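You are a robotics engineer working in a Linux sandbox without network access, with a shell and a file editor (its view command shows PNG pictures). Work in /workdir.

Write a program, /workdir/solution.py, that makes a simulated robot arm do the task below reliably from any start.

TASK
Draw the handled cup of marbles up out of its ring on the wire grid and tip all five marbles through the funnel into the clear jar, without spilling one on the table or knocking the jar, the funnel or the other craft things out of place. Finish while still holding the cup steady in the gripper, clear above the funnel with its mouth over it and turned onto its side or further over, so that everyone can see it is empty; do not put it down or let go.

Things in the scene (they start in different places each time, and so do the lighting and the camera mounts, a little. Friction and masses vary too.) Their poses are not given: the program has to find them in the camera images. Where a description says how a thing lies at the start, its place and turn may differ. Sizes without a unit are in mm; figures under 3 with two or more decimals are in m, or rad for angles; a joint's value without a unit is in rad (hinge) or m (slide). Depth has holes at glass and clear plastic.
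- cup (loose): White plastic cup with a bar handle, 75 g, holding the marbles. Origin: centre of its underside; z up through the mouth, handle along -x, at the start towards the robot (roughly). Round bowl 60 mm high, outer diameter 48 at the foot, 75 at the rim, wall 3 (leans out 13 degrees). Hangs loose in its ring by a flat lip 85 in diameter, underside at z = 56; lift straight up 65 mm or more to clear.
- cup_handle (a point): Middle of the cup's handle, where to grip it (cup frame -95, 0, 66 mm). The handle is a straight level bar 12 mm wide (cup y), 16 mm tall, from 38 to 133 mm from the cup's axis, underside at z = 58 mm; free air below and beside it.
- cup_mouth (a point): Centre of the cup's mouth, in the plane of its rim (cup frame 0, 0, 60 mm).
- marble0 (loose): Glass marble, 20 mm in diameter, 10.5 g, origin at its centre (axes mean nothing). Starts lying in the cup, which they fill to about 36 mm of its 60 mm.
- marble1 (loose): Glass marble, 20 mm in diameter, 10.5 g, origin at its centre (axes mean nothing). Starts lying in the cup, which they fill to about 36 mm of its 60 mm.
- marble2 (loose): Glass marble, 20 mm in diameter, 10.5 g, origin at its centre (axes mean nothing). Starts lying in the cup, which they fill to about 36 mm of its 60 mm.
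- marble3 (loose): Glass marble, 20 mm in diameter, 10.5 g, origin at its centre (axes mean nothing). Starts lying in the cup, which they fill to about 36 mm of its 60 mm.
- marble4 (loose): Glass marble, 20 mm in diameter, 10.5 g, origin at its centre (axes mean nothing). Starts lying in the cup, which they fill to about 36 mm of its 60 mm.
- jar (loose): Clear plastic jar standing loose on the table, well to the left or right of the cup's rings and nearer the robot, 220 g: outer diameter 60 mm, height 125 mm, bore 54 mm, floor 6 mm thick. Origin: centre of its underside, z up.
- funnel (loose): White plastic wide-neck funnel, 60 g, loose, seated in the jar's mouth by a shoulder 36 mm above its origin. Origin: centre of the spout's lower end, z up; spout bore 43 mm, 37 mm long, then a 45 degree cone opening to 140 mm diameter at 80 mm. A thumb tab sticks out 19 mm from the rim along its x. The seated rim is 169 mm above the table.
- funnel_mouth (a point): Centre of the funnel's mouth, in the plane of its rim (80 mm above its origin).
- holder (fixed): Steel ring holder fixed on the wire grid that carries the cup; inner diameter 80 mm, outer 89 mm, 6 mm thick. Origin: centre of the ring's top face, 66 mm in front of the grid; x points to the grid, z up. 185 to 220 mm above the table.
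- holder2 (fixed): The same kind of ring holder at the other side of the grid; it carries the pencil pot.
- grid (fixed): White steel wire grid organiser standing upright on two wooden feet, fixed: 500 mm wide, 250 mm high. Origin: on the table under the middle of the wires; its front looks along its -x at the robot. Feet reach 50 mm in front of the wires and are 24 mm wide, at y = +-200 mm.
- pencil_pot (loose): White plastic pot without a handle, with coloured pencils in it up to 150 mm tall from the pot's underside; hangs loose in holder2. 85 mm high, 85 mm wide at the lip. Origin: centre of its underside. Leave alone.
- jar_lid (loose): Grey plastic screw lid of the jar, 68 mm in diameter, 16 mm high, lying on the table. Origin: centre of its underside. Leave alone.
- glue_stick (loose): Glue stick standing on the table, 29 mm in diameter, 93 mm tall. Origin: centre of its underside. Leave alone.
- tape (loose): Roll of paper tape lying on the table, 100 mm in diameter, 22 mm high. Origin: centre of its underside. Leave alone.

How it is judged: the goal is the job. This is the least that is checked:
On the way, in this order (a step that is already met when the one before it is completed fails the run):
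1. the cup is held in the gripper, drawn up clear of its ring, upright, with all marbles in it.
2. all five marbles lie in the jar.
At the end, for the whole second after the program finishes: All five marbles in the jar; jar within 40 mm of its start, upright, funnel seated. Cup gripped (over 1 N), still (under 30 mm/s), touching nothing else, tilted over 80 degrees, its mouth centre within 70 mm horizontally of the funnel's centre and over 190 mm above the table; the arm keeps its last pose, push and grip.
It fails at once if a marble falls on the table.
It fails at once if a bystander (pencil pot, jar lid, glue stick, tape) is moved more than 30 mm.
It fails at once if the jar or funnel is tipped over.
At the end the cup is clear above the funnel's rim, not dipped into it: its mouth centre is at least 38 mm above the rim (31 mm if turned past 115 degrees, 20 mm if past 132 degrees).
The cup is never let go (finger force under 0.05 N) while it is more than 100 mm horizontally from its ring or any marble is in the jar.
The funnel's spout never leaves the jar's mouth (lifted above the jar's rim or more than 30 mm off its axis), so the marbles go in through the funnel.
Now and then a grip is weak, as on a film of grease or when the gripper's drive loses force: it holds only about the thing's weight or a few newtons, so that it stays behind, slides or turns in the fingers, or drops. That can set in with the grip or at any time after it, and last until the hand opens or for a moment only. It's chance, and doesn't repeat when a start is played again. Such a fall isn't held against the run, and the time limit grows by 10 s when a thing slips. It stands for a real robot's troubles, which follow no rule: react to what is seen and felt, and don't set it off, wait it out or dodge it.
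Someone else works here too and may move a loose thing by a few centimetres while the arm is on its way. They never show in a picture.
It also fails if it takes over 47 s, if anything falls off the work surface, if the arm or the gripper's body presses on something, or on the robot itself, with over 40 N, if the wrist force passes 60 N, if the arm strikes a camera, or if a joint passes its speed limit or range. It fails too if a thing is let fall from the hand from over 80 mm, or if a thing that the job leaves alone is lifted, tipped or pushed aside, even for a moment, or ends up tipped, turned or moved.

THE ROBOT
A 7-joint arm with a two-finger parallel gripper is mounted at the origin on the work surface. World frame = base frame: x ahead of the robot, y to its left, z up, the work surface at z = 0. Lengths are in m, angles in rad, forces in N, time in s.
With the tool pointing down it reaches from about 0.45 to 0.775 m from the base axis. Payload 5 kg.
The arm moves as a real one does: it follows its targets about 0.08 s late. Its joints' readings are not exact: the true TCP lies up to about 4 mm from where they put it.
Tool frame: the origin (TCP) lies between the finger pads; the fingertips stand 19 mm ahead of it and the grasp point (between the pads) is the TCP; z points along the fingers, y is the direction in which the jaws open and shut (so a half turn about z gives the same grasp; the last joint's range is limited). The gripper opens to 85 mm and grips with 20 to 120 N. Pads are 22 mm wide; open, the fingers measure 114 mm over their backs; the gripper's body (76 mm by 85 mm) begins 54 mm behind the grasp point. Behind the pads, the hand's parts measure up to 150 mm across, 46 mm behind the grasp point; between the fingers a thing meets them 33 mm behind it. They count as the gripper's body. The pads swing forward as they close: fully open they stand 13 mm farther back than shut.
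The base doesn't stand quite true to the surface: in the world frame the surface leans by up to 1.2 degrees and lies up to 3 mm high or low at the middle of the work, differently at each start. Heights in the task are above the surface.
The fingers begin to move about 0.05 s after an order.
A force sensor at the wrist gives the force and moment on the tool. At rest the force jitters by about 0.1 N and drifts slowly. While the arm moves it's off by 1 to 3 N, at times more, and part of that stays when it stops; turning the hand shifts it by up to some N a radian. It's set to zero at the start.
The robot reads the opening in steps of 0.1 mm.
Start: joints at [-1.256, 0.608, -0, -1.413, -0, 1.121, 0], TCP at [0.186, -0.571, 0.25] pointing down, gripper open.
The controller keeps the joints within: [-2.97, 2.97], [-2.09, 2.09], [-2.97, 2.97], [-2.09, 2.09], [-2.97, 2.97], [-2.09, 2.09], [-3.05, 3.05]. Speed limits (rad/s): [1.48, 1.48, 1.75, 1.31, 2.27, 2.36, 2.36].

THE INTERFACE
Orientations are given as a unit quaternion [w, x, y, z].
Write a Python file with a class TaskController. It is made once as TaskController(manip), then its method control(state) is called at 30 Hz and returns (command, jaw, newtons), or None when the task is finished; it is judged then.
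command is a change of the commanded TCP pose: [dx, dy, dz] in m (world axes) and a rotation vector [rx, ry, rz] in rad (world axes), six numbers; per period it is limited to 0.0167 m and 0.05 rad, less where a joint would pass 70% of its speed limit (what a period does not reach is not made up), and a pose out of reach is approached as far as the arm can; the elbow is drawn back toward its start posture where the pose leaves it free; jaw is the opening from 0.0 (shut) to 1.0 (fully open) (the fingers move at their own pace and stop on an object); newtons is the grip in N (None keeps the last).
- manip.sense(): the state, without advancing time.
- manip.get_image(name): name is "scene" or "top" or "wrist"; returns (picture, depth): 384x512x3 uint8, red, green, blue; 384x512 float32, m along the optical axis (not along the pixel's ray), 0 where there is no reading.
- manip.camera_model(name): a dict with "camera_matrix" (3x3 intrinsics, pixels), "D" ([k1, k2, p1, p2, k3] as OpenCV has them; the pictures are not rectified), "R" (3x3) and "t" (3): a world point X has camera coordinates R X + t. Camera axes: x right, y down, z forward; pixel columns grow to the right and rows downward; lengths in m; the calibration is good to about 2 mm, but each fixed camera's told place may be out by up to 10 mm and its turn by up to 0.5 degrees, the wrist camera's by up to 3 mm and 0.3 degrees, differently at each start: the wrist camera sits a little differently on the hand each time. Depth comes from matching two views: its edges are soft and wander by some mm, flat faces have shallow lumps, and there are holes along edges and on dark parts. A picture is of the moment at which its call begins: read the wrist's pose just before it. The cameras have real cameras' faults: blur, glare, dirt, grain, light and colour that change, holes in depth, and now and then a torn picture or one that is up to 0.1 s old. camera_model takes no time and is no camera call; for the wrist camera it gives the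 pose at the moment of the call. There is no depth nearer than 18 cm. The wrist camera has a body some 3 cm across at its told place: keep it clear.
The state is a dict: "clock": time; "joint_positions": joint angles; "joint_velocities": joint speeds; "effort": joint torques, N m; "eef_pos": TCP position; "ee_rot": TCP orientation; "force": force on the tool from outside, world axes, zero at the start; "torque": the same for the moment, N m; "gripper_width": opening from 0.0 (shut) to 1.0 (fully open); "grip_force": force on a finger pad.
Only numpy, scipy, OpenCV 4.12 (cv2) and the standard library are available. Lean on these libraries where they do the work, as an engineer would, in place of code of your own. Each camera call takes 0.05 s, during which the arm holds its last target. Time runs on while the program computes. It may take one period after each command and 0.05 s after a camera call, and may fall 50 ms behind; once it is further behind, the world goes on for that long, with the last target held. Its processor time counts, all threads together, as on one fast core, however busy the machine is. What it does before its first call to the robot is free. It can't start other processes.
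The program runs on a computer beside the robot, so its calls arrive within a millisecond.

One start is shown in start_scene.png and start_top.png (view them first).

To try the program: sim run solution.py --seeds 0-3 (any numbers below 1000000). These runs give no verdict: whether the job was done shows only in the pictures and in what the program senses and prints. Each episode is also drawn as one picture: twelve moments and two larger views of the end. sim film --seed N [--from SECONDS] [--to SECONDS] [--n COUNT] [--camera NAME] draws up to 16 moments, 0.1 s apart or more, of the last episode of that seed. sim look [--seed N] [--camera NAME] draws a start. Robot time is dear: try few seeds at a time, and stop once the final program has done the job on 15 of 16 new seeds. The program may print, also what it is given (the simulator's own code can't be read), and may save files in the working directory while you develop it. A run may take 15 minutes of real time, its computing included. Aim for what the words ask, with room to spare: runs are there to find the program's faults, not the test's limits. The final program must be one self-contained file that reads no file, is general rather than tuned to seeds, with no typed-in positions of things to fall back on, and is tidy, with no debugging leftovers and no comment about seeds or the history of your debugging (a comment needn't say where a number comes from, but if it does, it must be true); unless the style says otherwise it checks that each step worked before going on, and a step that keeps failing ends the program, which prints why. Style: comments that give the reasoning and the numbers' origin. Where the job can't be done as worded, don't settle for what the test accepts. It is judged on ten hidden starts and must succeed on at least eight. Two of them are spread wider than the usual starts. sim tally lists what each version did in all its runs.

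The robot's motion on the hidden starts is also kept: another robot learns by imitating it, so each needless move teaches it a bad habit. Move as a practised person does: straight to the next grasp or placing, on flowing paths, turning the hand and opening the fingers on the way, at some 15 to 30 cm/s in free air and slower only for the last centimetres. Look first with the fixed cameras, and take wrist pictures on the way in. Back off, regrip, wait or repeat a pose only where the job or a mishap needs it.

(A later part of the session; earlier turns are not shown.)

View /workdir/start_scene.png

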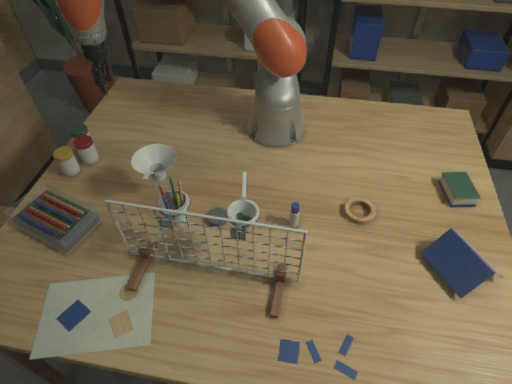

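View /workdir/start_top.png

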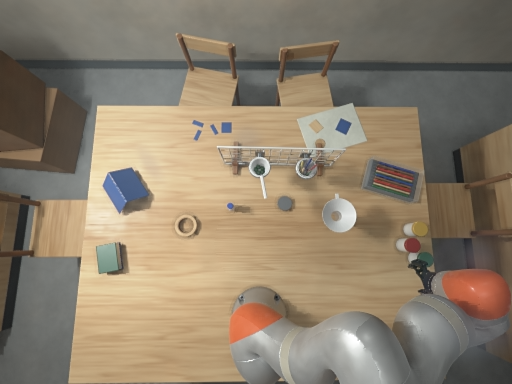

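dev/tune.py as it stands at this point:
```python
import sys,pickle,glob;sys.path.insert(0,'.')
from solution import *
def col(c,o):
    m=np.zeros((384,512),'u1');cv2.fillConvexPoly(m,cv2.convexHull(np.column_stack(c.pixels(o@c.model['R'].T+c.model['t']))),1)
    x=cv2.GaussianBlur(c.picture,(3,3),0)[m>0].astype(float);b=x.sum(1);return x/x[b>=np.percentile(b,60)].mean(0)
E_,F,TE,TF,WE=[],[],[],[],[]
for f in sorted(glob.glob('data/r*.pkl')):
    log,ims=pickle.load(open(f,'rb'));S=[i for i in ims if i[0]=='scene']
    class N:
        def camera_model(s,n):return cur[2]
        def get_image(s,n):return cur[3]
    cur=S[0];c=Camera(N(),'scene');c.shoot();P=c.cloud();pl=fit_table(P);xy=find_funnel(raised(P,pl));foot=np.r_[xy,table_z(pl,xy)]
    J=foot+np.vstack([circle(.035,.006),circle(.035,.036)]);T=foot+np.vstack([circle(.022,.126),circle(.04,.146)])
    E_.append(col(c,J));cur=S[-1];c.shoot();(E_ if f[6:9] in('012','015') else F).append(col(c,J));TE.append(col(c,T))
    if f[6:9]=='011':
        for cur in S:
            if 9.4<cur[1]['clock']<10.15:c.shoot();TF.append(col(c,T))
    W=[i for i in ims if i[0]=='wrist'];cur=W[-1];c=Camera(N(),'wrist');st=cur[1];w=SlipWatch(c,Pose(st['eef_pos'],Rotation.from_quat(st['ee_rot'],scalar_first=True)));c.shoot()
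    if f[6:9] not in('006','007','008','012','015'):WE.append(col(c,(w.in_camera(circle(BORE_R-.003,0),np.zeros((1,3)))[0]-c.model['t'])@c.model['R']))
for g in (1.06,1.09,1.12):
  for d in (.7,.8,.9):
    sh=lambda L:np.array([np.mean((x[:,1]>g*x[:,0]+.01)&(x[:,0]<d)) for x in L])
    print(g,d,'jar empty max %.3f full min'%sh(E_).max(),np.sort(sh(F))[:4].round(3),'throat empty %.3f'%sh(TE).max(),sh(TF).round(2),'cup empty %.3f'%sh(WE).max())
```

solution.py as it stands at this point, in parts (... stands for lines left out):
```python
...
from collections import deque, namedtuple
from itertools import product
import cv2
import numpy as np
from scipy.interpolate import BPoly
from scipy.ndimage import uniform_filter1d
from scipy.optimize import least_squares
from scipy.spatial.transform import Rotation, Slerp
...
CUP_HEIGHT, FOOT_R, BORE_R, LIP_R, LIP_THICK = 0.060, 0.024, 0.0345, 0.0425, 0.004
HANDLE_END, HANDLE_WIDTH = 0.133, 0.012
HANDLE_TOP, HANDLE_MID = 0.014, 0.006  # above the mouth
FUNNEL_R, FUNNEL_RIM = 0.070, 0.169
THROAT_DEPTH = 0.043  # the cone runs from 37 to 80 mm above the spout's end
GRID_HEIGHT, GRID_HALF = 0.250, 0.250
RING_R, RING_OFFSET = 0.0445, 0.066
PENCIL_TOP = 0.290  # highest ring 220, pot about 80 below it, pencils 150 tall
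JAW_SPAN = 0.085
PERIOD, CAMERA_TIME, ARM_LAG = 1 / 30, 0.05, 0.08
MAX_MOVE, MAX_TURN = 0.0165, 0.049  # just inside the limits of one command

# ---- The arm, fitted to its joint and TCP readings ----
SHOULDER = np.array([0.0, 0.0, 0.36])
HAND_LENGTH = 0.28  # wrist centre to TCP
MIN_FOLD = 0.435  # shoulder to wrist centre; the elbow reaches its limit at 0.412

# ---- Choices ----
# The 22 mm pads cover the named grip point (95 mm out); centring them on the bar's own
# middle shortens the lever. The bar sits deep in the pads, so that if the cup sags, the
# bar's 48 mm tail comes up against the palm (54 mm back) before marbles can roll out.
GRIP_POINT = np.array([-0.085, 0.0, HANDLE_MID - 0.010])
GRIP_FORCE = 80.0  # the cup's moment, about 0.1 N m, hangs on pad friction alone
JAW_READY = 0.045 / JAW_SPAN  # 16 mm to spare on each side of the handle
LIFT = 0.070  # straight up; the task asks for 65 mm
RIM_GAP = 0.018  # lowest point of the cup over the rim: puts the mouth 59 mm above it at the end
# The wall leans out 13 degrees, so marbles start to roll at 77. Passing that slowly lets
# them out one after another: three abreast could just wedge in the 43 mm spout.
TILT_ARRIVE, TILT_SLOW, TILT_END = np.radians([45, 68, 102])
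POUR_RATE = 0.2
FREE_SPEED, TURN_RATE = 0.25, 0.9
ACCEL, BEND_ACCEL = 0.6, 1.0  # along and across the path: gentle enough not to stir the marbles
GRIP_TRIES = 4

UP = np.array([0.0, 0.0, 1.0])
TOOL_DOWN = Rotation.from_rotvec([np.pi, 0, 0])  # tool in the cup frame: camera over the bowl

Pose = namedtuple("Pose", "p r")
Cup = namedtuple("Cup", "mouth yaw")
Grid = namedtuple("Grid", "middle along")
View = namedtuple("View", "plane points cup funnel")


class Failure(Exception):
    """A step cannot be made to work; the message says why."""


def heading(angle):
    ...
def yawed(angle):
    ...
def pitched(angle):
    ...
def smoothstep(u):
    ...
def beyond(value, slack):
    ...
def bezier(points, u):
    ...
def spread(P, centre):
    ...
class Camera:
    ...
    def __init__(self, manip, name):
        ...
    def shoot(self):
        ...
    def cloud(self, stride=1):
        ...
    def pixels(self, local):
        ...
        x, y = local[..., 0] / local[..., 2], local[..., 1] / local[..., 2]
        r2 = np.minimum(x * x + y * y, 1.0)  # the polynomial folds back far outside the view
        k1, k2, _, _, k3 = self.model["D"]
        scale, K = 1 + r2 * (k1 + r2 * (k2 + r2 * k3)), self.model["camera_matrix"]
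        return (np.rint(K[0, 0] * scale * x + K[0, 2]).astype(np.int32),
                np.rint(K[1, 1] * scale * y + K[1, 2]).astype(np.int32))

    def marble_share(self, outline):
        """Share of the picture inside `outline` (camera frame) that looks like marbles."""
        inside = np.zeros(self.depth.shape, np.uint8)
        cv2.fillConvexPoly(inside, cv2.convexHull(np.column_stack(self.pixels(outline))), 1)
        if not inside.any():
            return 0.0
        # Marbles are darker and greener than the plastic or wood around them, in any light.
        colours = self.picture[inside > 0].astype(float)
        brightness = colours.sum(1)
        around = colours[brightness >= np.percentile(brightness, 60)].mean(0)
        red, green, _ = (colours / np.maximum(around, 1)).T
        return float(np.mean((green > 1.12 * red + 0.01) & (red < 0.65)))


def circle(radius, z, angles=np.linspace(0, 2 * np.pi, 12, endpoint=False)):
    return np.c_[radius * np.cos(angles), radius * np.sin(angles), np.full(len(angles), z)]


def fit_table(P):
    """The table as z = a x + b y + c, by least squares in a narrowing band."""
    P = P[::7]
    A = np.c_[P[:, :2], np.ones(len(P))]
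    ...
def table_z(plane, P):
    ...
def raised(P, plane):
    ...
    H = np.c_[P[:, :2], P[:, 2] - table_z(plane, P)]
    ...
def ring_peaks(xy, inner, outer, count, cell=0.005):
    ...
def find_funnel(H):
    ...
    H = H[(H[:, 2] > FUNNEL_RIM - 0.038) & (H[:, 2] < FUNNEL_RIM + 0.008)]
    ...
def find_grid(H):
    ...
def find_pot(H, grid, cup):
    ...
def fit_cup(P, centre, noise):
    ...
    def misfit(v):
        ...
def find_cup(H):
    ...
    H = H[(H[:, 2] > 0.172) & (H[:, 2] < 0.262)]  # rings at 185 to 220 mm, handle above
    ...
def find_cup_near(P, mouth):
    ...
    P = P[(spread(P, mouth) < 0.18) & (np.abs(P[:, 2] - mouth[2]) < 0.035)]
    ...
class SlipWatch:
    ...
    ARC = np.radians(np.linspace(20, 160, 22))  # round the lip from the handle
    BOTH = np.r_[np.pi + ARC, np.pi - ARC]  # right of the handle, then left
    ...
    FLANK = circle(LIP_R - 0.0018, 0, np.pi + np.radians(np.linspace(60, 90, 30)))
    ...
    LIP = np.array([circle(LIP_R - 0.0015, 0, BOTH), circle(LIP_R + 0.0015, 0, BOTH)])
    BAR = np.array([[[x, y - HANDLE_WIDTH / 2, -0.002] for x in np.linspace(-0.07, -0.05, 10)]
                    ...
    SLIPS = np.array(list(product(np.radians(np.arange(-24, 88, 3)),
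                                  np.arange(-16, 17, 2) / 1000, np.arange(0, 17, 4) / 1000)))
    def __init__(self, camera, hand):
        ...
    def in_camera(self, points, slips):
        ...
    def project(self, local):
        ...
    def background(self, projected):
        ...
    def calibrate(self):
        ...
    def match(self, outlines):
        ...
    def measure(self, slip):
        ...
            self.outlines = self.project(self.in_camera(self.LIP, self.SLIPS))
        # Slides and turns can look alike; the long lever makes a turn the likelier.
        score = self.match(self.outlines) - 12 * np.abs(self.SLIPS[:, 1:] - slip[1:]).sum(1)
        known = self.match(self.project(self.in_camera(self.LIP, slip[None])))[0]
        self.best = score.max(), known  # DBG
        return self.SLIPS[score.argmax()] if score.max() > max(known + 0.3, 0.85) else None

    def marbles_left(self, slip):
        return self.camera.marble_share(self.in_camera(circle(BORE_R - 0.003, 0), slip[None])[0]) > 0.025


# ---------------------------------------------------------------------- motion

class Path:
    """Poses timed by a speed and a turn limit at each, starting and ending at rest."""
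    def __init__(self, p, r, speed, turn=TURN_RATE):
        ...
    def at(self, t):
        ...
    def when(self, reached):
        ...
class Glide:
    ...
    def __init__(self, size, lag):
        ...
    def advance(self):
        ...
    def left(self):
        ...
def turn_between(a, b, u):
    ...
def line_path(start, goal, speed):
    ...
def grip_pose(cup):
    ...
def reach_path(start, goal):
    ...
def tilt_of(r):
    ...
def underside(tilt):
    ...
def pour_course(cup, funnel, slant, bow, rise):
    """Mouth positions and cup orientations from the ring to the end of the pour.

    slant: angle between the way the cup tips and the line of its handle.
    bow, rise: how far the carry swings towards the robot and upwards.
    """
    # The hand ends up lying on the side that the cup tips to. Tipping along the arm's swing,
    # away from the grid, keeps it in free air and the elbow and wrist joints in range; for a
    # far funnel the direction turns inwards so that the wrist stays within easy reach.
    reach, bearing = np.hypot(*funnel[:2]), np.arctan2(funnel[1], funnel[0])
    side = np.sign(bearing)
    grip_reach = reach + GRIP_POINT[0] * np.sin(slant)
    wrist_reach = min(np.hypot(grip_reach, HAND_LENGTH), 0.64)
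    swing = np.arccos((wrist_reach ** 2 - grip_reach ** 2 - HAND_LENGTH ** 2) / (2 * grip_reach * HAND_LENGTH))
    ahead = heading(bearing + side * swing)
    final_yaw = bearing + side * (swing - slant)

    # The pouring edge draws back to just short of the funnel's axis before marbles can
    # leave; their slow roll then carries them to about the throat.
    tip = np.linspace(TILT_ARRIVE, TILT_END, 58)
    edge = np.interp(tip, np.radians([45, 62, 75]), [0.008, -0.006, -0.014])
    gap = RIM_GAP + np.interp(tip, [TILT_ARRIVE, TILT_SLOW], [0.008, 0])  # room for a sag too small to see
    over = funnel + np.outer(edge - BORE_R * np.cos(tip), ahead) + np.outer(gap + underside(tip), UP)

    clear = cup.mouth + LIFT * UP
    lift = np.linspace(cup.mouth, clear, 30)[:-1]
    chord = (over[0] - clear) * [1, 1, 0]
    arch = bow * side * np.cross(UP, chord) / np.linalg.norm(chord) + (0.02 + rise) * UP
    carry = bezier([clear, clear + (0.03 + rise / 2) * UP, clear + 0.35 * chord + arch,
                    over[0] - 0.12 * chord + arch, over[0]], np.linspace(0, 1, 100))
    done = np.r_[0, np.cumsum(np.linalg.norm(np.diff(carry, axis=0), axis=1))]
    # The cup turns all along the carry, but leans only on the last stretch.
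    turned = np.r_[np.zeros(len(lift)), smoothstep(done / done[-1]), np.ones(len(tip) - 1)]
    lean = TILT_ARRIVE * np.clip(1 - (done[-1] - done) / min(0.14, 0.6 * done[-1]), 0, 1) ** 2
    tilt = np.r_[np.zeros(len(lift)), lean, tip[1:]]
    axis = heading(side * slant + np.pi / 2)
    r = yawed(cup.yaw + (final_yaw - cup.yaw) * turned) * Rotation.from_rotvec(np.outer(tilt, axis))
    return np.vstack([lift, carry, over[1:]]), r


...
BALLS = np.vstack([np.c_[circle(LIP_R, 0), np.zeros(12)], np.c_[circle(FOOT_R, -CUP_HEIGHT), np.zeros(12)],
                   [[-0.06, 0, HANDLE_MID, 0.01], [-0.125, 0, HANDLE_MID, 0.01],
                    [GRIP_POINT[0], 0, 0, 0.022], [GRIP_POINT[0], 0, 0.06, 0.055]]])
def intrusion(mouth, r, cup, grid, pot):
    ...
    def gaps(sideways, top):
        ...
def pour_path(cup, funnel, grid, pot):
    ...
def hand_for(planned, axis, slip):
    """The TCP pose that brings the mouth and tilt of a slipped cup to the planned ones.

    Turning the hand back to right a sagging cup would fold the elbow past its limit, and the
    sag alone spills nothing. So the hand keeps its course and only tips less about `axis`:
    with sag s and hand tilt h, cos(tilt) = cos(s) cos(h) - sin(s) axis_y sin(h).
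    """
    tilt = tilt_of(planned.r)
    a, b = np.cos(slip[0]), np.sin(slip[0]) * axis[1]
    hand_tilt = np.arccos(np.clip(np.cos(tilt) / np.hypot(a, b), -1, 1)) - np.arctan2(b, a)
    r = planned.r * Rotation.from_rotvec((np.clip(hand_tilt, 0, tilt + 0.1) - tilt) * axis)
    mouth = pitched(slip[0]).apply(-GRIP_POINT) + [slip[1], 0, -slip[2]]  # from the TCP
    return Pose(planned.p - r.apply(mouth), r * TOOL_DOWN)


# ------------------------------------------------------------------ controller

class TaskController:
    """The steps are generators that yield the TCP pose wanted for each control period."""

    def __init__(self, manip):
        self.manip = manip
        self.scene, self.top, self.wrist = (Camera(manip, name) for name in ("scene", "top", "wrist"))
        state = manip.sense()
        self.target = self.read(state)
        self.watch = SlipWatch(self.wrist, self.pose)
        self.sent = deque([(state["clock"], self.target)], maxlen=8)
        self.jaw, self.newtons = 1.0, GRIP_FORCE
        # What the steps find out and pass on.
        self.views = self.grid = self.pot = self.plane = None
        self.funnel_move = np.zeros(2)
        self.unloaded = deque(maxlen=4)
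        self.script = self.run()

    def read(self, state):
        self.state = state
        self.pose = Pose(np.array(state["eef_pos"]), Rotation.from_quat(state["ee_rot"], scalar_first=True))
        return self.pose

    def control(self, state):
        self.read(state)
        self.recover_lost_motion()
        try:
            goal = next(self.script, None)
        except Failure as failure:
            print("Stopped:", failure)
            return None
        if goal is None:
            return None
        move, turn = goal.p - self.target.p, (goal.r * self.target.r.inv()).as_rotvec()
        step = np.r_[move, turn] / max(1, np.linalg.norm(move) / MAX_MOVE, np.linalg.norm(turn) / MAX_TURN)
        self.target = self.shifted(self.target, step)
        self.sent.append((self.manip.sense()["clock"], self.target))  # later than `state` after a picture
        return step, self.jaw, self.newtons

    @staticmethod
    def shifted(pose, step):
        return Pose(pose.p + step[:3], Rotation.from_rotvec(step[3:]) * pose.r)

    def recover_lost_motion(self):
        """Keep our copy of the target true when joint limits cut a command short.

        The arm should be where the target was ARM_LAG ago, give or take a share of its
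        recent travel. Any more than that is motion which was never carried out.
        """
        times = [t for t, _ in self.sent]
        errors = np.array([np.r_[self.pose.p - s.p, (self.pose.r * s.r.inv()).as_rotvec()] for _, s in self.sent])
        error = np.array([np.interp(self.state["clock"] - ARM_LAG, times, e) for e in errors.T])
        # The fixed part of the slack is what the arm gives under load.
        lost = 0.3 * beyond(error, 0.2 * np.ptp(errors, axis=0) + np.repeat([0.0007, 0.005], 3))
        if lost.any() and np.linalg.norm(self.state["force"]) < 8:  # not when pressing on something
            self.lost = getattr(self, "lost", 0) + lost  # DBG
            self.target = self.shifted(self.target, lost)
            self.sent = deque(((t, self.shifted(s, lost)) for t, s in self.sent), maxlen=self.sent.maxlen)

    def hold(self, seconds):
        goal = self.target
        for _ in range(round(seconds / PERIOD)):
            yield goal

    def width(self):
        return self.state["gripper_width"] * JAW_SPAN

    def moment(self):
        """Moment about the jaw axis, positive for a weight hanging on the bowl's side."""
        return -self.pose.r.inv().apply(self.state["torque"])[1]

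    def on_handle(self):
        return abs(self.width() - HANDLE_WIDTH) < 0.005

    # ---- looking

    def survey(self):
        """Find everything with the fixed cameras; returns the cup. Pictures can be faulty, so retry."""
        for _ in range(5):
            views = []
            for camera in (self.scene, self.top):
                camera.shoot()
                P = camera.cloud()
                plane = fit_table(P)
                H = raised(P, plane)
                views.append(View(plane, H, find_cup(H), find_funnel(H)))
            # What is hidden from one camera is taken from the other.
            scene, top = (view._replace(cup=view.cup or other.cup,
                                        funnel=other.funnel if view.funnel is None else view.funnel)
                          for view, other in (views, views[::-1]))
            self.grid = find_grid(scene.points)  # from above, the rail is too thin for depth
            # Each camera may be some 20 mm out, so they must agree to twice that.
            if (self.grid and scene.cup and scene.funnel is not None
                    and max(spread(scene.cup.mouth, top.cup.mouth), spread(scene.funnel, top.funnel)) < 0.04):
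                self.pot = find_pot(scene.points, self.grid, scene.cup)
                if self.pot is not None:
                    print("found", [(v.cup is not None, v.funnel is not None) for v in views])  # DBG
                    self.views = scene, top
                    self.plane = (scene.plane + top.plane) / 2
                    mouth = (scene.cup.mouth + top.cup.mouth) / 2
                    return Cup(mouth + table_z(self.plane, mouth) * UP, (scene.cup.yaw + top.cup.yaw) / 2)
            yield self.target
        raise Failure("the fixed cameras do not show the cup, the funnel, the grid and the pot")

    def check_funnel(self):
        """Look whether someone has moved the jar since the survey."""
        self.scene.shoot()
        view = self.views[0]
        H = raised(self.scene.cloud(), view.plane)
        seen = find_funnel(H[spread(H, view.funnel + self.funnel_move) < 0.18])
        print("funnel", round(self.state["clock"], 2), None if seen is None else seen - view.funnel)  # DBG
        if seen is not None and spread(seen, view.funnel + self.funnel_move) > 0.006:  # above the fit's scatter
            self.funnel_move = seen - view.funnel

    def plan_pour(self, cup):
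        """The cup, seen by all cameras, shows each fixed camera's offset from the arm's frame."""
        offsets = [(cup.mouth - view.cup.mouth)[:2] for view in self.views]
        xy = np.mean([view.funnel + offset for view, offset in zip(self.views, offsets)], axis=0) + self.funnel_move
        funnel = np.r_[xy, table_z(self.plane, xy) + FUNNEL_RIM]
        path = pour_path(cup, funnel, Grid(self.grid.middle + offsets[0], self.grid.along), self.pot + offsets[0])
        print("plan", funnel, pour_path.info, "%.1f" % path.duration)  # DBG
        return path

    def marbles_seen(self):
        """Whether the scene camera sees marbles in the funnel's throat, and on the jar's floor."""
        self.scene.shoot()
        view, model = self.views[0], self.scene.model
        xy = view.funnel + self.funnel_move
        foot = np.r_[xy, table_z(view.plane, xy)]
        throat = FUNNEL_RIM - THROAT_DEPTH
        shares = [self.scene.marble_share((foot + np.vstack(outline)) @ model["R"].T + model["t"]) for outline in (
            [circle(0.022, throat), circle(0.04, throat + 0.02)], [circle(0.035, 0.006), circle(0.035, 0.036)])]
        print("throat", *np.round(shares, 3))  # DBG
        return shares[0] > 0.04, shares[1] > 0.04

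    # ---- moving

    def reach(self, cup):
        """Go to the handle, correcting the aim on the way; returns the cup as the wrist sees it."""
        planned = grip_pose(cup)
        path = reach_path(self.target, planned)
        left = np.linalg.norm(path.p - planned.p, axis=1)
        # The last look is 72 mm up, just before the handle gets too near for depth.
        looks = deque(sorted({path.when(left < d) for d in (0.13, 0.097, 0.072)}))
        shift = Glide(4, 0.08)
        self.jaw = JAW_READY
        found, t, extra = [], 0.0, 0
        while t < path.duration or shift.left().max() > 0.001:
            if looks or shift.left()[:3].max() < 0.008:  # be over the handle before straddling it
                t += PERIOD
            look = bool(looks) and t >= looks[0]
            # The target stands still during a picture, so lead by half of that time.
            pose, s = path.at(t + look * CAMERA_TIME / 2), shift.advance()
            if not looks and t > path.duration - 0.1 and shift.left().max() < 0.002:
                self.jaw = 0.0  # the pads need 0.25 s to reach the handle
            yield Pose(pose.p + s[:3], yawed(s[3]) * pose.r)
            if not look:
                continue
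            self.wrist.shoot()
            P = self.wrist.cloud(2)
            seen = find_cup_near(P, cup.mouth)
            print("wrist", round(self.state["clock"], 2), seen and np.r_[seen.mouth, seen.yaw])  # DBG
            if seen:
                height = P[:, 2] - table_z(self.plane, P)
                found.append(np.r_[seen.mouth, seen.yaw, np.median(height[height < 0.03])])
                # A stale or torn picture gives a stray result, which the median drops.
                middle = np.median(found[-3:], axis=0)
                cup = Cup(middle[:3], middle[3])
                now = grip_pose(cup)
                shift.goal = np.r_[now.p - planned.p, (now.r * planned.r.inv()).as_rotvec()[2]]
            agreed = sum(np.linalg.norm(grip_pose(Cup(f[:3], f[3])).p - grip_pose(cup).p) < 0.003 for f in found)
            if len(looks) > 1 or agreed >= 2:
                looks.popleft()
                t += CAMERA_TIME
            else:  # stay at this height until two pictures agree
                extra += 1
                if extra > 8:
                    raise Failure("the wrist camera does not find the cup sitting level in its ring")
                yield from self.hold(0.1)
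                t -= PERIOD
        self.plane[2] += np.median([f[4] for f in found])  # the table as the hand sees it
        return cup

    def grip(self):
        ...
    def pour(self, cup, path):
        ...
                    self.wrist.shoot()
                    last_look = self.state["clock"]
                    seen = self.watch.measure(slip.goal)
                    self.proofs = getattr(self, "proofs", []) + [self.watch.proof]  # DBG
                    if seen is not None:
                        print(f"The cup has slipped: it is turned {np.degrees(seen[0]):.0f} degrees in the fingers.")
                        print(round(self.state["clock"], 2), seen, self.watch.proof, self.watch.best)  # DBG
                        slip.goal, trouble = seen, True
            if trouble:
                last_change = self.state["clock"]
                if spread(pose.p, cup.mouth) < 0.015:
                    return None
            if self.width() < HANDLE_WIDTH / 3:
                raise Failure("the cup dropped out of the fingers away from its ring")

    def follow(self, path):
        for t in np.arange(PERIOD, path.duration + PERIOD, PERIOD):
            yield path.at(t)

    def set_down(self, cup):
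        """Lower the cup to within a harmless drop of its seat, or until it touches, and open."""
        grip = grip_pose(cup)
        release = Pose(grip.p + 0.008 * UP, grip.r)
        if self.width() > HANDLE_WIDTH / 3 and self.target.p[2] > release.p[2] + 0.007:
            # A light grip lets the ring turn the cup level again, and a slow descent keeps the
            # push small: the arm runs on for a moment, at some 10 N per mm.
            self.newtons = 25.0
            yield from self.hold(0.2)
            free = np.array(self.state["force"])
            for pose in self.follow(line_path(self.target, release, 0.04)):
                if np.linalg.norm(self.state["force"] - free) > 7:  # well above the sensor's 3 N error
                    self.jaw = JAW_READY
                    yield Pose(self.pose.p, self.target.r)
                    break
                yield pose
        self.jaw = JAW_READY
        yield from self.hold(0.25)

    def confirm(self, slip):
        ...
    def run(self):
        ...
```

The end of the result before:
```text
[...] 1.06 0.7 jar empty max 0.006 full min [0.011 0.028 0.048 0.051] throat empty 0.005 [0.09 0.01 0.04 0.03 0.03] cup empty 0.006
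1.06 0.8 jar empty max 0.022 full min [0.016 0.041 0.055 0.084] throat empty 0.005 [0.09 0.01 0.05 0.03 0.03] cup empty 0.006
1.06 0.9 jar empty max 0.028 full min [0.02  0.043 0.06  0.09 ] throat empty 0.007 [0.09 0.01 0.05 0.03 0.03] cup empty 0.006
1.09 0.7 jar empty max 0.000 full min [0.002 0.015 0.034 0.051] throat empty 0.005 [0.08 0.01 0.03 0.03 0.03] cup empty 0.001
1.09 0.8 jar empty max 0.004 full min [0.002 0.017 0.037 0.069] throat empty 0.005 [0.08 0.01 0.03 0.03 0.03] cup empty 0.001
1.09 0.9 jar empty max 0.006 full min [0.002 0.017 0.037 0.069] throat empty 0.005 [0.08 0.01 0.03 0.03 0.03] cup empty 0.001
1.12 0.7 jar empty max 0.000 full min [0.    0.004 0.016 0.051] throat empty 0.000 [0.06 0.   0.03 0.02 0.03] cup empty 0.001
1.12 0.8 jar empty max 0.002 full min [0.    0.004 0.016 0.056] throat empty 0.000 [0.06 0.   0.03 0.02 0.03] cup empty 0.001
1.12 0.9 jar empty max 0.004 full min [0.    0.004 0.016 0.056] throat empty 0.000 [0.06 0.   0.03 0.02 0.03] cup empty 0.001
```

```bash
cd /workdir; python - <<'E'
s=open('dev/tune.py').read()
s=s.replace("def col(c,o):","def col(c,o,ref=None):").replace("x=cv2.GaussianBlur(c.picture,(3,3),0)[m>0].astype(float);","x=cv2.GaussianBlur(c.picture,(3,3),0)[m>0].astype(float);x=x if ref is None else 100*x/np.maximum(cv2.GaussianBlur(ref,(3,3),0)[m>0],1);")
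s=s.replace("E_.append(col(c,J));cur=S[-1]","ref=c.picture\n    for cur in S[1:3] if len(S)>3 else []:c.shoot();E_.append(col(c,J,ref))\n    cur=S[-1]").replace(".append(col(c,J));TE",".append(col(c,J,ref));TE").replace("(1.06,1.09,1.12)","(1.0,1.03,1.06,1.09)")
open('dev/tune2.py','w').write(s)
E
python dev/tune2.py
```

```text
1.0 0.7 jar empty max 0.024 full min [0.009 0.12  0.126 0.152] throat empty 0.072 [0.19 0.04 0.07 0.05 0.07] cup empty 0.224
1.0 0.8 jar empty max 0.056 full min [0.103 0.169 0.174 0.206] throat empty 0.095 [0.19 0.05 0.08 0.07 0.09] cup empty 0.320
1.0 0.9 jar empty max 0.228 full min [0.222 0.225 0.248 0.324] throat empty 0.172 [0.21 0.07 0.11 0.09 0.11] cup empty 0.347
1.03 0.7 jar empty max 0.019 full min [0.009 0.046 0.081 0.109] throat empty 0.033 [0.12 0.02 0.06 0.04 0.05] cup empty 0.041
1.03 0.8 jar empty max 0.019 full min [0.06  0.099 0.102 0.152] throat empty 0.033 [0.12 0.03 0.07 0.04 0.05] cup empty 0.047
1.03 0.9 jar empty max 0.069 full min [0.073 0.124 0.189 0.242] throat empty 0.033 [0.12 0.03 0.07 0.04 0.05] cup empty 0.047
1.06 0.7 jar empty max 0.012 full min [0.002 0.009 0.026 0.099] throat empty 0.005 [0.09 0.01 0.04 0.03 0.03] cup empty 0.006
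1.06 0.8 jar empty max 0.012 full min [0.007 0.033 0.09  0.124] throat empty 0.005 [0.09 0.01 0.05 0.03 0.03] cup empty 0.006
1.06 0.9 jar empty max 0.013 full min [0.009 0.035 0.156 0.17 ] throat empty 0.007 [0.09 0.01 0.05 0.03 0.03] cup empty 0.006
1.09 0.7 jar empty max 0.005 full min [0.    0.009 0.011 0.092] throat empty 0.005 [0.08 0.01 0.03 0.03 0.03] cup empty 0.001
1.09 0.8 jar empty max 0.005 full min [0.    0.011 0.062 0.112] throat empty 0.005 [0.08 0.01 0.03 0.03 0.03] cup empty 0.001
1.09 0.9 jar empty max 0.005 full min [0.    0.011 0.097 0.12 ] throat empty 0.005 [0.08 0.01 0.03 0.03 0.03] cup empty 0.001
```

```bash
cd /workdir; python - <<'E'
s=open('solution.py').read()
def rep(a,b):
    global s
    assert s.count(a)==1,(s.count(a),a)
    s=s.replace(a,b)
def between(a,b,new):
    global s
    i=s.index(a);j=s.index(b,i) if b else len(s)
    s=s[:i]+new+s[j:]
between("# The 22 mm pads cover","GRIP_FORCE =",'''# The 22 mm pads cover the named grip point (95 mm out); centring them a little nearer
# the bowl shortens the lever and keeps more of the bowl in the wrist camera's view.
GRIP_POINT = np.array([-0.088, 0.0, HANDLE_MID - 0.003])
''')
rep("GRIP_FORCE = 80.0  # the cup's moment, about 0.1 N m, hangs on pad friction alone","GRIP_FORCE = 80.0  # the cup's moment, about 0.1 N m, hangs on pad friction alone\nLIGHT_FORCE, FULL_FORCE = 25.0, 120.0  # for setting the cup down, and after a slip")
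rep("self.newtons = 25.0","self.newtons = LIGHT_FORCE")
rep("The last look is 72 mm up","The last look is 70 mm up");rep("(0.13, 0.097, 0.072)","(0.13, 0.095, 0.07)")
between("    def marble_share","def circle(",'''    def marble_share(self, outline, before=None):
        """Share of the picture inside `outline` (camera frame) that looks like marbles.

        In any light they are darker and greener than what is around them. Dividing by an
        earlier picture, `before`, removes wires and wood grain, so a fainter tint will do.
        """
        inside = np.zeros(self.depth.shape, np.uint8)
        cv2.fillConvexPoly(inside, cv2.convexHull(np.column_stack(self.pixels(outline))), 1)
        if not inside.any():
            return 0.0
        colours, tint = cv2.GaussianBlur(self.picture, (3, 3), 0)[inside > 0] + 1.0, 1.08
        if before is not None:
            colours, tint = colours / (cv2.GaussianBlur(before, (3, 3), 0)[inside > 0] + 1.0), 1.03
        brightness = colours.sum(1)
        red, green, _ = (colours / colours[brightness >= np.percentile(brightness, 60)].mean(0)).T
        return float(np.mean((green > tint * red + 0.01) & (red < 0.8)))


''')
rep('"plane points cup funnel"','"picture plane points cup funnel"')
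rep("View(plane, H,","View(camera.picture, plane, H,")
between("        throat = FUNNEL_RIM - THROAT_DEPTH","    # ---- moving",'''        height = FUNNEL_RIM - THROAT_DEPTH
        throat, floor = ((foot + np.vstack(rings)) @ model["R"].T + model["t"] for rings in (
            [circle(0.022, height), circle(0.04, height + 0.02)], [circle(0.035, 0.006), circle(0.035, 0.036)]))
        # Measured: one marble in the throat fills about 0.03 of its outline, and a jam takes three;
        # the floor scores up to 0.02 when empty and from 0.06 with the marbles on it.
        return self.scene.marble_share(throat) > 0.04, self.scene.marble_share(floor, view.picture) > 0.04

''')
rep('''    def marbles_left(self, slip):
''','''    def marbles_left(self, slip):
        """Whether marbles show in the cup's mouth; one alone fills about 0.06 of it."""
''')
rep('''                        slip.goal, trouble = seen, True
''','''                        slip.goal, trouble = seen, True
''')
rep('''                last_change = self.state["clock"]
                if spread(pose.p, cup.mouth) < 0.015:
                    return None
''','''                if spread(pose.p, cup.mouth) < 0.015:
                    return None
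                # Away from the ring the cup may not be let go, so squeeze harder and carry on.
                last_change, self.newtons = self.state["clock"], FULL_FORCE
                if slip.goal[0] > np.radians(80) and tilt_of(pose.r) < TILT_ARRIVE:
                    raise Failure("the cup swung on to its side before it reached the funnel")
''')
rep('''    swing = np.arccos((wrist_reach ** 2 - grip_reach ** 2 - HAND_LENGTH ** 2) / (2 * grip_reach * HAND_LENGTH))
''','''    cosine = (wrist_reach ** 2 - grip_reach ** 2 - HAND_LENGTH ** 2) / (2 * grip_reach * HAND_LENGTH)
    swing = np.arccos(max(cosine, -1))
''')
open('dev/with_dbg.py','w').write(s)
s=''.join(l for l in s.splitlines(True) if not l.rstrip().endswith('# DBG'))
open('solution.py','w').write(s)
E
awk 'length>120{print FILENAME": "FNR}' solution.py; sed -n '395,800p' solution.py
```

```text
    """Poses timed by a speed and a turn limit at each, starting and ending at rest."""

    def __init__(self, p, r, speed, turn=TURN_RATE):
        moves, turns = np.diff(p, axis=0), (r[1:] * r[:-1].inv()).as_rotvec()
        move, angle = np.linalg.norm(moves, axis=1), np.linalg.norm(turns, axis=1)
        step = np.maximum(np.hypot(move, 0.2 * angle), 1e-7)  # a turn counts as its arc at 0.2 m
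        course = np.c_[moves, 0.2 * turns] / step[:, None]
        bend = uniform_filter1d(np.linalg.norm(np.diff(course, axis=0), axis=1) / step[1:], 5)
        speed, turn = (np.broadcast_to(limit, len(p))[1:] for limit in (speed, turn))
        v = np.r_[0, step / np.maximum(np.maximum(move / speed, angle / turn), 1e-6)]
        v[1:-1] = np.minimum(v[1:-1], np.sqrt(BEND_ACCEL / np.maximum(bend, 1e-6)))
        v[-1] = 0
        for i in range(1, len(v)):
            v[i] = min(v[i], np.sqrt(v[i - 1] ** 2 + 2 * ACCEL * step[i - 1]))
        for i in range(len(v) - 2, 0, -1):
            v[i] = min(v[i], np.sqrt(v[i + 1] ** 2 + 2 * ACCEL * step[i]))
        self.t = np.r_[0, np.cumsum(2 * step / (v[1:] + v[:-1]))]
        self.p, self.r, self.duration = p, Slerp(self.t, r), self.t[-1]

    def at(self, t):
        t = np.clip(t, 0, self.duration)
        return Pose(np.array([np.interp(t, self.t, c) for c in self.p.T]), self.r(t))

    def when(self, reached):
        """Time of the first pose for which `reached` is true."""
        return self.t[np.argmax(reached)]


class Glide:
    """Follows a jumping goal smoothly: two first-order lags in a row."""

    def __init__(self, size, lag):
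        self.goal, self.half, self.value = np.zeros((3, size))
        self.gain = PERIOD / (PERIOD + lag)

    def advance(self):
        self.half = self.half + self.gain * (self.goal - self.half)
        self.value = self.value + self.gain * (self.half - self.value)
        return self.value

    def left(self):
        return np.abs(self.goal - self.value)


def turn_between(a, b, u):
    return Slerp([0, 1], Rotation.concatenate([a, b]))(u)


def line_path(start, goal, speed):
    u = np.linspace(0, 1, 40)
    return Path(np.linspace(start.p, goal.p, len(u)), turn_between(start.r, goal.r, u), speed)


def grip_pose(cup):
    return Pose(cup.mouth + yawed(cup.yaw).apply(GRIP_POINT), yawed(cup.yaw) * TOOL_DOWN)


def reach_path(start, goal):
    """An arc that passes above the pencils and ends in a straight drop on to the handle."""
    u = np.linspace(0, 1, 120)
    if spread(start.p, goal.p) < 0.03:  # already above it
        p, turned = np.linspace(start.p, goal.p, len(u)), u
    else:
        over = goal.p + 0.075 * UP  # still far enough off for the wrist camera's depth
        above = over + 0.11 * UP
        first = np.r_[(start.p + 0.45 * (goal.p - start.p))[:2], above[2]]
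        drop = np.linspace(over, goal.p, 30)[1:]
        p = np.vstack([bezier([start.p, first, above, over], u), drop])
        turned = np.r_[smoothstep(u / 0.8), np.ones(len(drop))]
    left = np.linalg.norm(p - goal.p, axis=1)
    return Path(p, turn_between(start.r, goal.r, turned),
                np.interp(left, [0.02, 0.10, 0.25], [0.08, 0.15, FREE_SPEED]))


def tilt_of(r):
    return np.arccos(np.clip(r.apply(UP)[..., 2], -1, 1))


def underside(tilt):
    """How far the tilted cup hangs below the centre of its mouth: by its foot or its lip."""
    c, s = np.cos(tilt), np.sin(tilt)
    return np.maximum(CUP_HEIGHT * c + FOOT_R * s, LIP_R * s + LIP_THICK * np.maximum(c, 0))


def pour_course(cup, funnel, slant, bow, rise):
    """Mouth positions and cup orientations from the ring to the end of the pour.

    slant: angle between the way the cup tips and the line of its handle.
    bow, rise: how far the carry swings towards the robot and upwards.
    """
    # The hand ends up lying on the side that the cup tips to. Tipping along the arm's swing,
    # away from the grid, keeps it in free air and the elbow and wrist joints in range; for a
    # far funnel the direction turns inwards so that the wrist stays within easy reach.
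    reach, bearing = np.hypot(*funnel[:2]), np.arctan2(funnel[1], funnel[0])
    side = np.sign(bearing)
    grip_reach = reach + GRIP_POINT[0] * np.sin(slant)
    wrist_reach = min(np.hypot(grip_reach, HAND_LENGTH), 0.64)
    cosine = (wrist_reach ** 2 - grip_reach ** 2 - HAND_LENGTH ** 2) / (2 * grip_reach * HAND_LENGTH)
    swing = np.arccos(max(cosine, -1))
    ahead = heading(bearing + side * swing)
    final_yaw = bearing + side * (swing - slant)

    # The pouring edge draws back to just short of the funnel's axis before marbles can
    # leave; their slow roll then carries them to about the throat.
    tip = np.linspace(TILT_ARRIVE, TILT_END, 58)
    edge = np.interp(tip, np.radians([45, 62, 75]), [0.008, -0.006, -0.014])
    gap = RIM_GAP + np.interp(tip, [TILT_ARRIVE, TILT_SLOW], [0.008, 0])  # room for a sag too small to see
    over = funnel + np.outer(edge - BORE_R * np.cos(tip), ahead) + np.outer(gap + underside(tip), UP)

    clear = cup.mouth + LIFT * UP
    lift = np.linspace(cup.mouth, clear, 30)[:-1]
    chord = (over[0] - clear) * [1, 1, 0]
    arch = bow * side * np.cross(UP, chord) / np.linalg.norm(chord) + (0.02 + rise) * UP
    carry = bezier([clear, clear + (0.03 + rise / 2) * UP, clear + 0.35 * chord + arch,
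                    over[0] - 0.12 * chord + arch, over[0]], np.linspace(0, 1, 100))
    done = np.r_[0, np.cumsum(np.linalg.norm(np.diff(carry, axis=0), axis=1))]
    # The cup turns all along the carry, but leans only on the last stretch.
    turned = np.r_[np.zeros(len(lift)), smoothstep(done / done[-1]), np.ones(len(tip) - 1)]
    lean = TILT_ARRIVE * np.clip(1 - (done[-1] - done) / min(0.14, 0.6 * done[-1]), 0, 1) ** 2
    tilt = np.r_[np.zeros(len(lift)), lean, tip[1:]]
    axis = heading(side * slant + np.pi / 2)
    r = yawed(cup.yaw + (final_yaw - cup.yaw) * turned) * Rotation.from_rotvec(np.outer(tilt, axis))
    return np.vstack([lift, carry, over[1:]]), r


# Balls (x, y, z, radius in the cup frame) that outline lip, foot, handle, fingers and hand.
BALLS = np.vstack([np.c_[circle(LIP_R, 0), np.zeros(12)], np.c_[circle(FOOT_R, -CUP_HEIGHT), np.zeros(12)],
                   [[-0.06, 0, HANDLE_MID, 0.01], [-0.125, 0, HANDLE_MID, 0.01],
                    [GRIP_POINT[0], 0, 0, 0.022], [GRIP_POINT[0], 0, 0.06, 0.055]]])


def intrusion(mouth, r, cup, grid, pot):
    """By how much cup and hand cut into the room wanted round grid, pot and the cup's own ring."""
    centres = mouth[:, None] + np.einsum("nij,kj->nki", r.as_matrix(), BALLS[:, :3])
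    xy = centres[..., :2]

    def gaps(sideways, top):
        return (np.hypot(np.maximum(sideways, 0), np.maximum(centres[..., 2] - top, 0)) - BALLS[:, 3]).min(1)

    on_grid = np.clip((xy - grid.middle) @ grid.along, -GRID_HALF, GRID_HALF)[..., None] * grid.along
    to_grid = gaps(np.linalg.norm(xy - grid.middle - on_grid, axis=-1), GRID_HEIGHT).min()
    to_pot = gaps(spread(xy, pot) - RING_R, PENCIL_TOP).min()
    to_ring = gaps(spread(xy, cup.mouth) - RING_R, cup.mouth[2])[spread(mouth, cup.mouth) > 0.03].min()
    # The lip starts only 23 mm from the grid, so little more can be asked there.
    return max(0.015 - to_grid, 0) + max(0.035 - to_pot, 0) + max(0.015 - to_ring, 0)


def pour_path(cup, funnel, grid, pot):
    """The cup's path: the shortest course that keeps clear and within the arm's reach."""
    # The tipped cup reaches 87 mm behind the funnel's axis. With a ring hard by, give up a
    # little of the aim to keep some 30 mm between them.
    ring = min(pot, cup.mouth[:2], key=lambda centre: spread(funnel, centre))
    gap = spread(funnel, ring)
    funnel = funnel + np.r_[funnel[:2] - ring, 0] / gap * np.clip(0.165 - gap, 0, 0.012)
    best_cost = np.inf
    # Tipping mostly sideways needs the least turning; slimmer slants reach nearer the base.
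    for slant, bow, rise in product(np.radians([60, 35, 10]), (0, 0.05, 0.10, 0.16, 0.22), (0, 0.07, 0.16)):
        mouth, r = pour_course(cup, funnel, slant, bow, rise)
        cost = np.linalg.norm(np.diff(mouth, axis=0), axis=1).sum() + rise - 0.15 * slant
        if cost >= best_cost:
            continue
        fold = np.linalg.norm(mouth + r.apply(GRIP_POINT + HAND_LENGTH * UP) - SHOULDER, axis=1).min()
        cost += 30 * (intrusion(mouth[::3], r[::3], cup, grid, pot) + max(MIN_FOLD - fold, 0))
        if cost < best_cost:
            best_cost, best = cost, (mouth, r)
    mouth, r = best
    speed = np.interp(np.linalg.norm(mouth - cup.mouth, axis=1), [0.02, LIFT, 0.14], [0.08, 0.15, FREE_SPEED])
    turn = np.interp(tilt_of(r), [0.5 * TILT_ARRIVE, TILT_ARRIVE, TILT_SLOW, np.pi / 2, TILT_END],
                     [TURN_RATE, 0.7, POUR_RATE, POUR_RATE, 2 * POUR_RATE])
    return Path(mouth, r, speed, turn)


def hand_for(planned, axis, slip):
    """The TCP pose that brings the mouth and tilt of a slipped cup to the planned ones.

    Turning the hand back to right a sagging cup would fold the elbow past its limit, and the
    sag alone spills nothing. So the hand keeps its course and only tips less about `axis`:
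    with sag s and hand tilt h, cos(tilt) = cos(s) cos(h) - sin(s) axis_y sin(h).
    """
    tilt = tilt_of(planned.r)
    a, b = np.cos(slip[0]), np.sin(slip[0]) * axis[1]
    hand_tilt = np.arccos(np.clip(np.cos(tilt) / np.hypot(a, b), -1, 1)) - np.arctan2(b, a)
    r = planned.r * Rotation.from_rotvec((np.clip(hand_tilt, 0, tilt + 0.1) - tilt) * axis)
    mouth = pitched(slip[0]).apply(-GRIP_POINT) + [slip[1], 0, -slip[2]]  # from the TCP
    return Pose(planned.p - r.apply(mouth), r * TOOL_DOWN)


# ------------------------------------------------------------------ controller

class TaskController:
    """The steps are generators that yield the TCP pose wanted for each control period."""

    def __init__(self, manip):
        self.manip = manip
        self.scene, self.top, self.wrist = (Camera(manip, name) for name in ("scene", "top", "wrist"))
        state = manip.sense()
        self.target = self.read(state)
        self.watch = SlipWatch(self.wrist, self.pose)
        self.sent = deque([(state["clock"], self.target)], maxlen=8)
        self.jaw, self.newtons = 1.0, GRIP_FORCE
        # What the steps find out and pass on.
        self.views = self.grid = self.pot = self.plane = None
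        self.funnel_move = np.zeros(2)
        self.unloaded = deque(maxlen=4)
        self.script = self.run()

    def read(self, state):
        self.state = state
        self.pose = Pose(np.array(state["eef_pos"]), Rotation.from_quat(state["ee_rot"], scalar_first=True))
        return self.pose

    def control(self, state):
        self.read(state)
        self.recover_lost_motion()
        try:
            goal = next(self.script, None)
        except Failure as failure:
            print("Stopped:", failure)
            return None
        if goal is None:
            return None
        move, turn = goal.p - self.target.p, (goal.r * self.target.r.inv()).as_rotvec()
        step = np.r_[move, turn] / max(1, np.linalg.norm(move) / MAX_MOVE, np.linalg.norm(turn) / MAX_TURN)
        self.target = self.shifted(self.target, step)
        self.sent.append((self.manip.sense()["clock"], self.target))  # later than `state` after a picture
        return step, self.jaw, self.newtons

    @staticmethod
    def shifted(pose, step):
        return Pose(pose.p + step[:3], Rotation.from_rotvec(step[3:]) * pose.r)

    def recover_lost_motion(self):
        """Keep our copy of the target true when joint limits cut a command short.

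        The arm should be where the target was ARM_LAG ago, give or take a share of its
        recent travel. Any more than that is motion which was never carried out.
        """
        times = [t for t, _ in self.sent]
        errors = np.array([np.r_[self.pose.p - s.p, (self.pose.r * s.r.inv()).as_rotvec()] for _, s in self.sent])
        error = np.array([np.interp(self.state["clock"] - ARM_LAG, times, e) for e in errors.T])
        # The fixed part of the slack is what the arm gives under load.
        lost = 0.3 * beyond(error, 0.2 * np.ptp(errors, axis=0) + np.repeat([0.0007, 0.005], 3))
        if lost.any() and np.linalg.norm(self.state["force"]) < 8:  # not when pressing on something
            self.target = self.shifted(self.target, lost)
            self.sent = deque(((t, self.shifted(s, lost)) for t, s in self.sent), maxlen=self.sent.maxlen)

    def hold(self, seconds):
        goal = self.target
        for _ in range(round(seconds / PERIOD)):
            yield goal

    def width(self):
        return self.state["gripper_width"] * JAW_SPAN

    def moment(self):
        """Moment about the jaw axis, positive for a weight hanging on the bowl's side."""
        return -self.pose.r.inv().apply(self.state["torque"])[1]

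    def on_handle(self):
        return abs(self.width() - HANDLE_WIDTH) < 0.005

    # ---- looking

    def survey(self):
        """Find everything with the fixed cameras; returns the cup. Pictures can be faulty, so retry."""
        for _ in range(5):
            views = []
            for camera in (self.scene, self.top):
                camera.shoot()
                P = camera.cloud()
                plane = fit_table(P)
                H = raised(P, plane)
                views.append(View(camera.picture, plane, H, find_cup(H), find_funnel(H)))
            # What is hidden from one camera is taken from the other.
            scene, top = (view._replace(cup=view.cup or other.cup,
                                        funnel=other.funnel if view.funnel is None else view.funnel)
                          for view, other in (views, views[::-1]))
            self.grid = find_grid(scene.points)  # from above, the rail is too thin for depth
            # Each camera may be some 20 mm out, so they must agree to twice that.
            if (self.grid and scene.cup and scene.funnel is not None
                    and max(spread(scene.cup.mouth, top.cup.mouth), spread(scene.funnel, top.funnel)) < 0.04):
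                self.pot = find_pot(scene.points, self.grid, scene.cup)
                if self.pot is not None:
                    self.views = scene, top
                    self.plane = (scene.plane + top.plane) / 2
                    mouth = (scene.cup.mouth + top.cup.mouth) / 2
                    return Cup(mouth + table_z(self.plane, mouth) * UP, (scene.cup.yaw + top.cup.yaw) / 2)
            yield self.target
        raise Failure("the fixed cameras do not show the cup, the funnel, the grid and the pot")

    def check_funnel(self):
        """Look whether someone has moved the jar since the survey."""
        self.scene.shoot()
        view = self.views[0]
        H = raised(self.scene.cloud(), view.plane)
        seen = find_funnel(H[spread(H, view.funnel + self.funnel_move) < 0.18])
        if seen is not None and spread(seen, view.funnel + self.funnel_move) > 0.006:  # above the fit's scatter
            self.funnel_move = seen - view.funnel

    def plan_pour(self, cup):
        """The cup, seen by all cameras, shows each fixed camera's offset from the arm's frame."""
        offsets = [(cup.mouth - view.cup.mouth)[:2] for view in self.views]
        xy = np.mean([view.funnel + offset for view, offset in zip(self.views, offsets)], axis=0) + self.funnel_move
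        funnel = np.r_[xy, table_z(self.plane, xy) + FUNNEL_RIM]
        path = pour_path(cup, funnel, Grid(self.grid.middle + offsets[0], self.grid.along), self.pot + offsets[0])
        return path

    def marbles_seen(self):
        """Whether the scene camera sees marbles in the funnel's throat, and on the jar's floor."""
        self.scene.shoot()
        view, model = self.views[0], self.scene.model
        xy = view.funnel + self.funnel_move
        foot = np.r_[xy, table_z(view.plane, xy)]
        height = FUNNEL_RIM - THROAT_DEPTH
        throat, floor = ((foot + np.vstack(rings)) @ model["R"].T + model["t"] for rings in (
            [circle(0.022, height), circle(0.04, height + 0.02)], [circle(0.035, 0.006), circle(0.035, 0.036)]))
        # Measured: one marble in the throat fills about 0.03 of its outline, and a jam takes three;
        # the floor scores up to 0.02 when empty and from 0.06 with the marbles on it.
        return self.scene.marble_share(throat) > 0.04, self.scene.marble_share(floor, view.picture) > 0.04

    # ---- moving

    def reach(self, cup):
        """Go to the handle, correcting the aim on the way; returns the cup as the wrist sees it."""
        planned = grip_pose(cup)
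        path = reach_path(self.target, planned)
        left = np.linalg.norm(path.p - planned.p, axis=1)
        # The last look is 70 mm up, just before the handle gets too near for depth.
        looks = deque(sorted({path.when(left < d) for d in (0.13, 0.095, 0.07)}))
        shift = Glide(4, 0.08)
        self.jaw = JAW_READY
        found, t, extra = [], 0.0, 0
        while t < path.duration or shift.left().max() > 0.001:
            if looks or shift.left()[:3].max() < 0.008:  # be over the handle before straddling it
                t += PERIOD
            look = bool(looks) and t >= looks[0]
            # The target stands still during a picture, so lead by half of that time.
            pose, s = path.at(t + look * CAMERA_TIME / 2), shift.advance()
            if not looks and t > path.duration - 0.1 and shift.left().max() < 0.002:
                self.jaw = 0.0  # the pads need 0.25 s to reach the handle
            yield Pose(pose.p + s[:3], yawed(s[3]) * pose.r)
            if not look:
                continue
            self.wrist.shoot()
            P = self.wrist.cloud(2)
            seen = find_cup_near(P, cup.mouth)
            if seen:
                height = P[:, 2] - table_z(self.plane, P)
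                found.append(np.r_[seen.mouth, seen.yaw, np.median(height[height < 0.03])])
                # A stale or torn picture gives a stray result, which the median drops.
                middle = np.median(found[-3:], axis=0)
                cup = Cup(middle[:3], middle[3])
                now = grip_pose(cup)
                shift.goal = np.r_[now.p - planned.p, (now.r * planned.r.inv()).as_rotvec()[2]]
            agreed = sum(np.linalg.norm(grip_pose(Cup(f[:3], f[3])).p - grip_pose(cup).p) < 0.003 for f in found)
            if len(looks) > 1 or agreed >= 2:
                looks.popleft()
                t += CAMERA_TIME
            else:  # stay at this height until two pictures agree
                extra += 1
                if extra > 8:
                    raise Failure("the wrist camera does not find the cup sitting level in its ring")
                yield from self.hold(0.1)
                t -= PERIOD
        self.plane[2] += np.median([f[4] for f in found])  # the table as the hand sees it
        return cup

    def grip(self):
        """Close on the handle; returns whether the grip is sound."""
        self.jaw, self.newtons = 0.0, GRIP_FORCE
        self.unloaded.clear()
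        self.unloaded.append(self.moment())
        for _ in range(round(1.0 / PERIOD)):
            if self.state["grip_force"] > GRIP_FORCE / 2:
                break
            if self.width() > HANDLE_WIDTH + 0.006:
                self.unloaded.append(self.moment())
            yield self.target
        else:
            return False
        for _ in range(3):
            yield from self.hold(2 * PERIOD)
            self.wrist.shoot()
            if self.on_handle() and self.watch.calibrate():
                return True
        return False

    def pour(self, cup, path):
        """Lift, carry and tip. Returns how the cup has slipped, or None if it did so over its ring."""
        turns = path.r(path.t)
        tilt, risen = tilt_of(turns), path.p[:, 2] - cup.mouth[2]
        axis = (turns[-2].inv() * turns[-1]).as_rotvec()
        axis /= np.linalg.norm(axis)
        lifted = path.when(risen > LIFT)
        # The first look at the grip comes while the ring can still catch the cup. The funnel
        # is looked at as the cup nears it, and again before any marble can roll.
        looks = [(t, self.wrist) for t in np.arange(path.when(risen > 0.055), path.duration - 0.3, 0.55)]
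        looks += [(path.when(tilt > np.radians(a)), self.scene) for a in (10, 55)]
        looks = deque(sorted(looks, key=lambda look: look[0]))
        slip, shift, pace = Glide(3, 0.1), Glide(2, 0.15), Glide(1, 0.06)
        planned_move = self.funnel_move
        t, loads, weak, last_look, last_change = 0.0, deque(maxlen=5), False, 0.0, -np.inf
        while True:
            # Ease to a halt while the cup is still moving in the fingers, and let no marble
            # go before the hand has caught up with a moved funnel.
            now = self.state["clock"]
```

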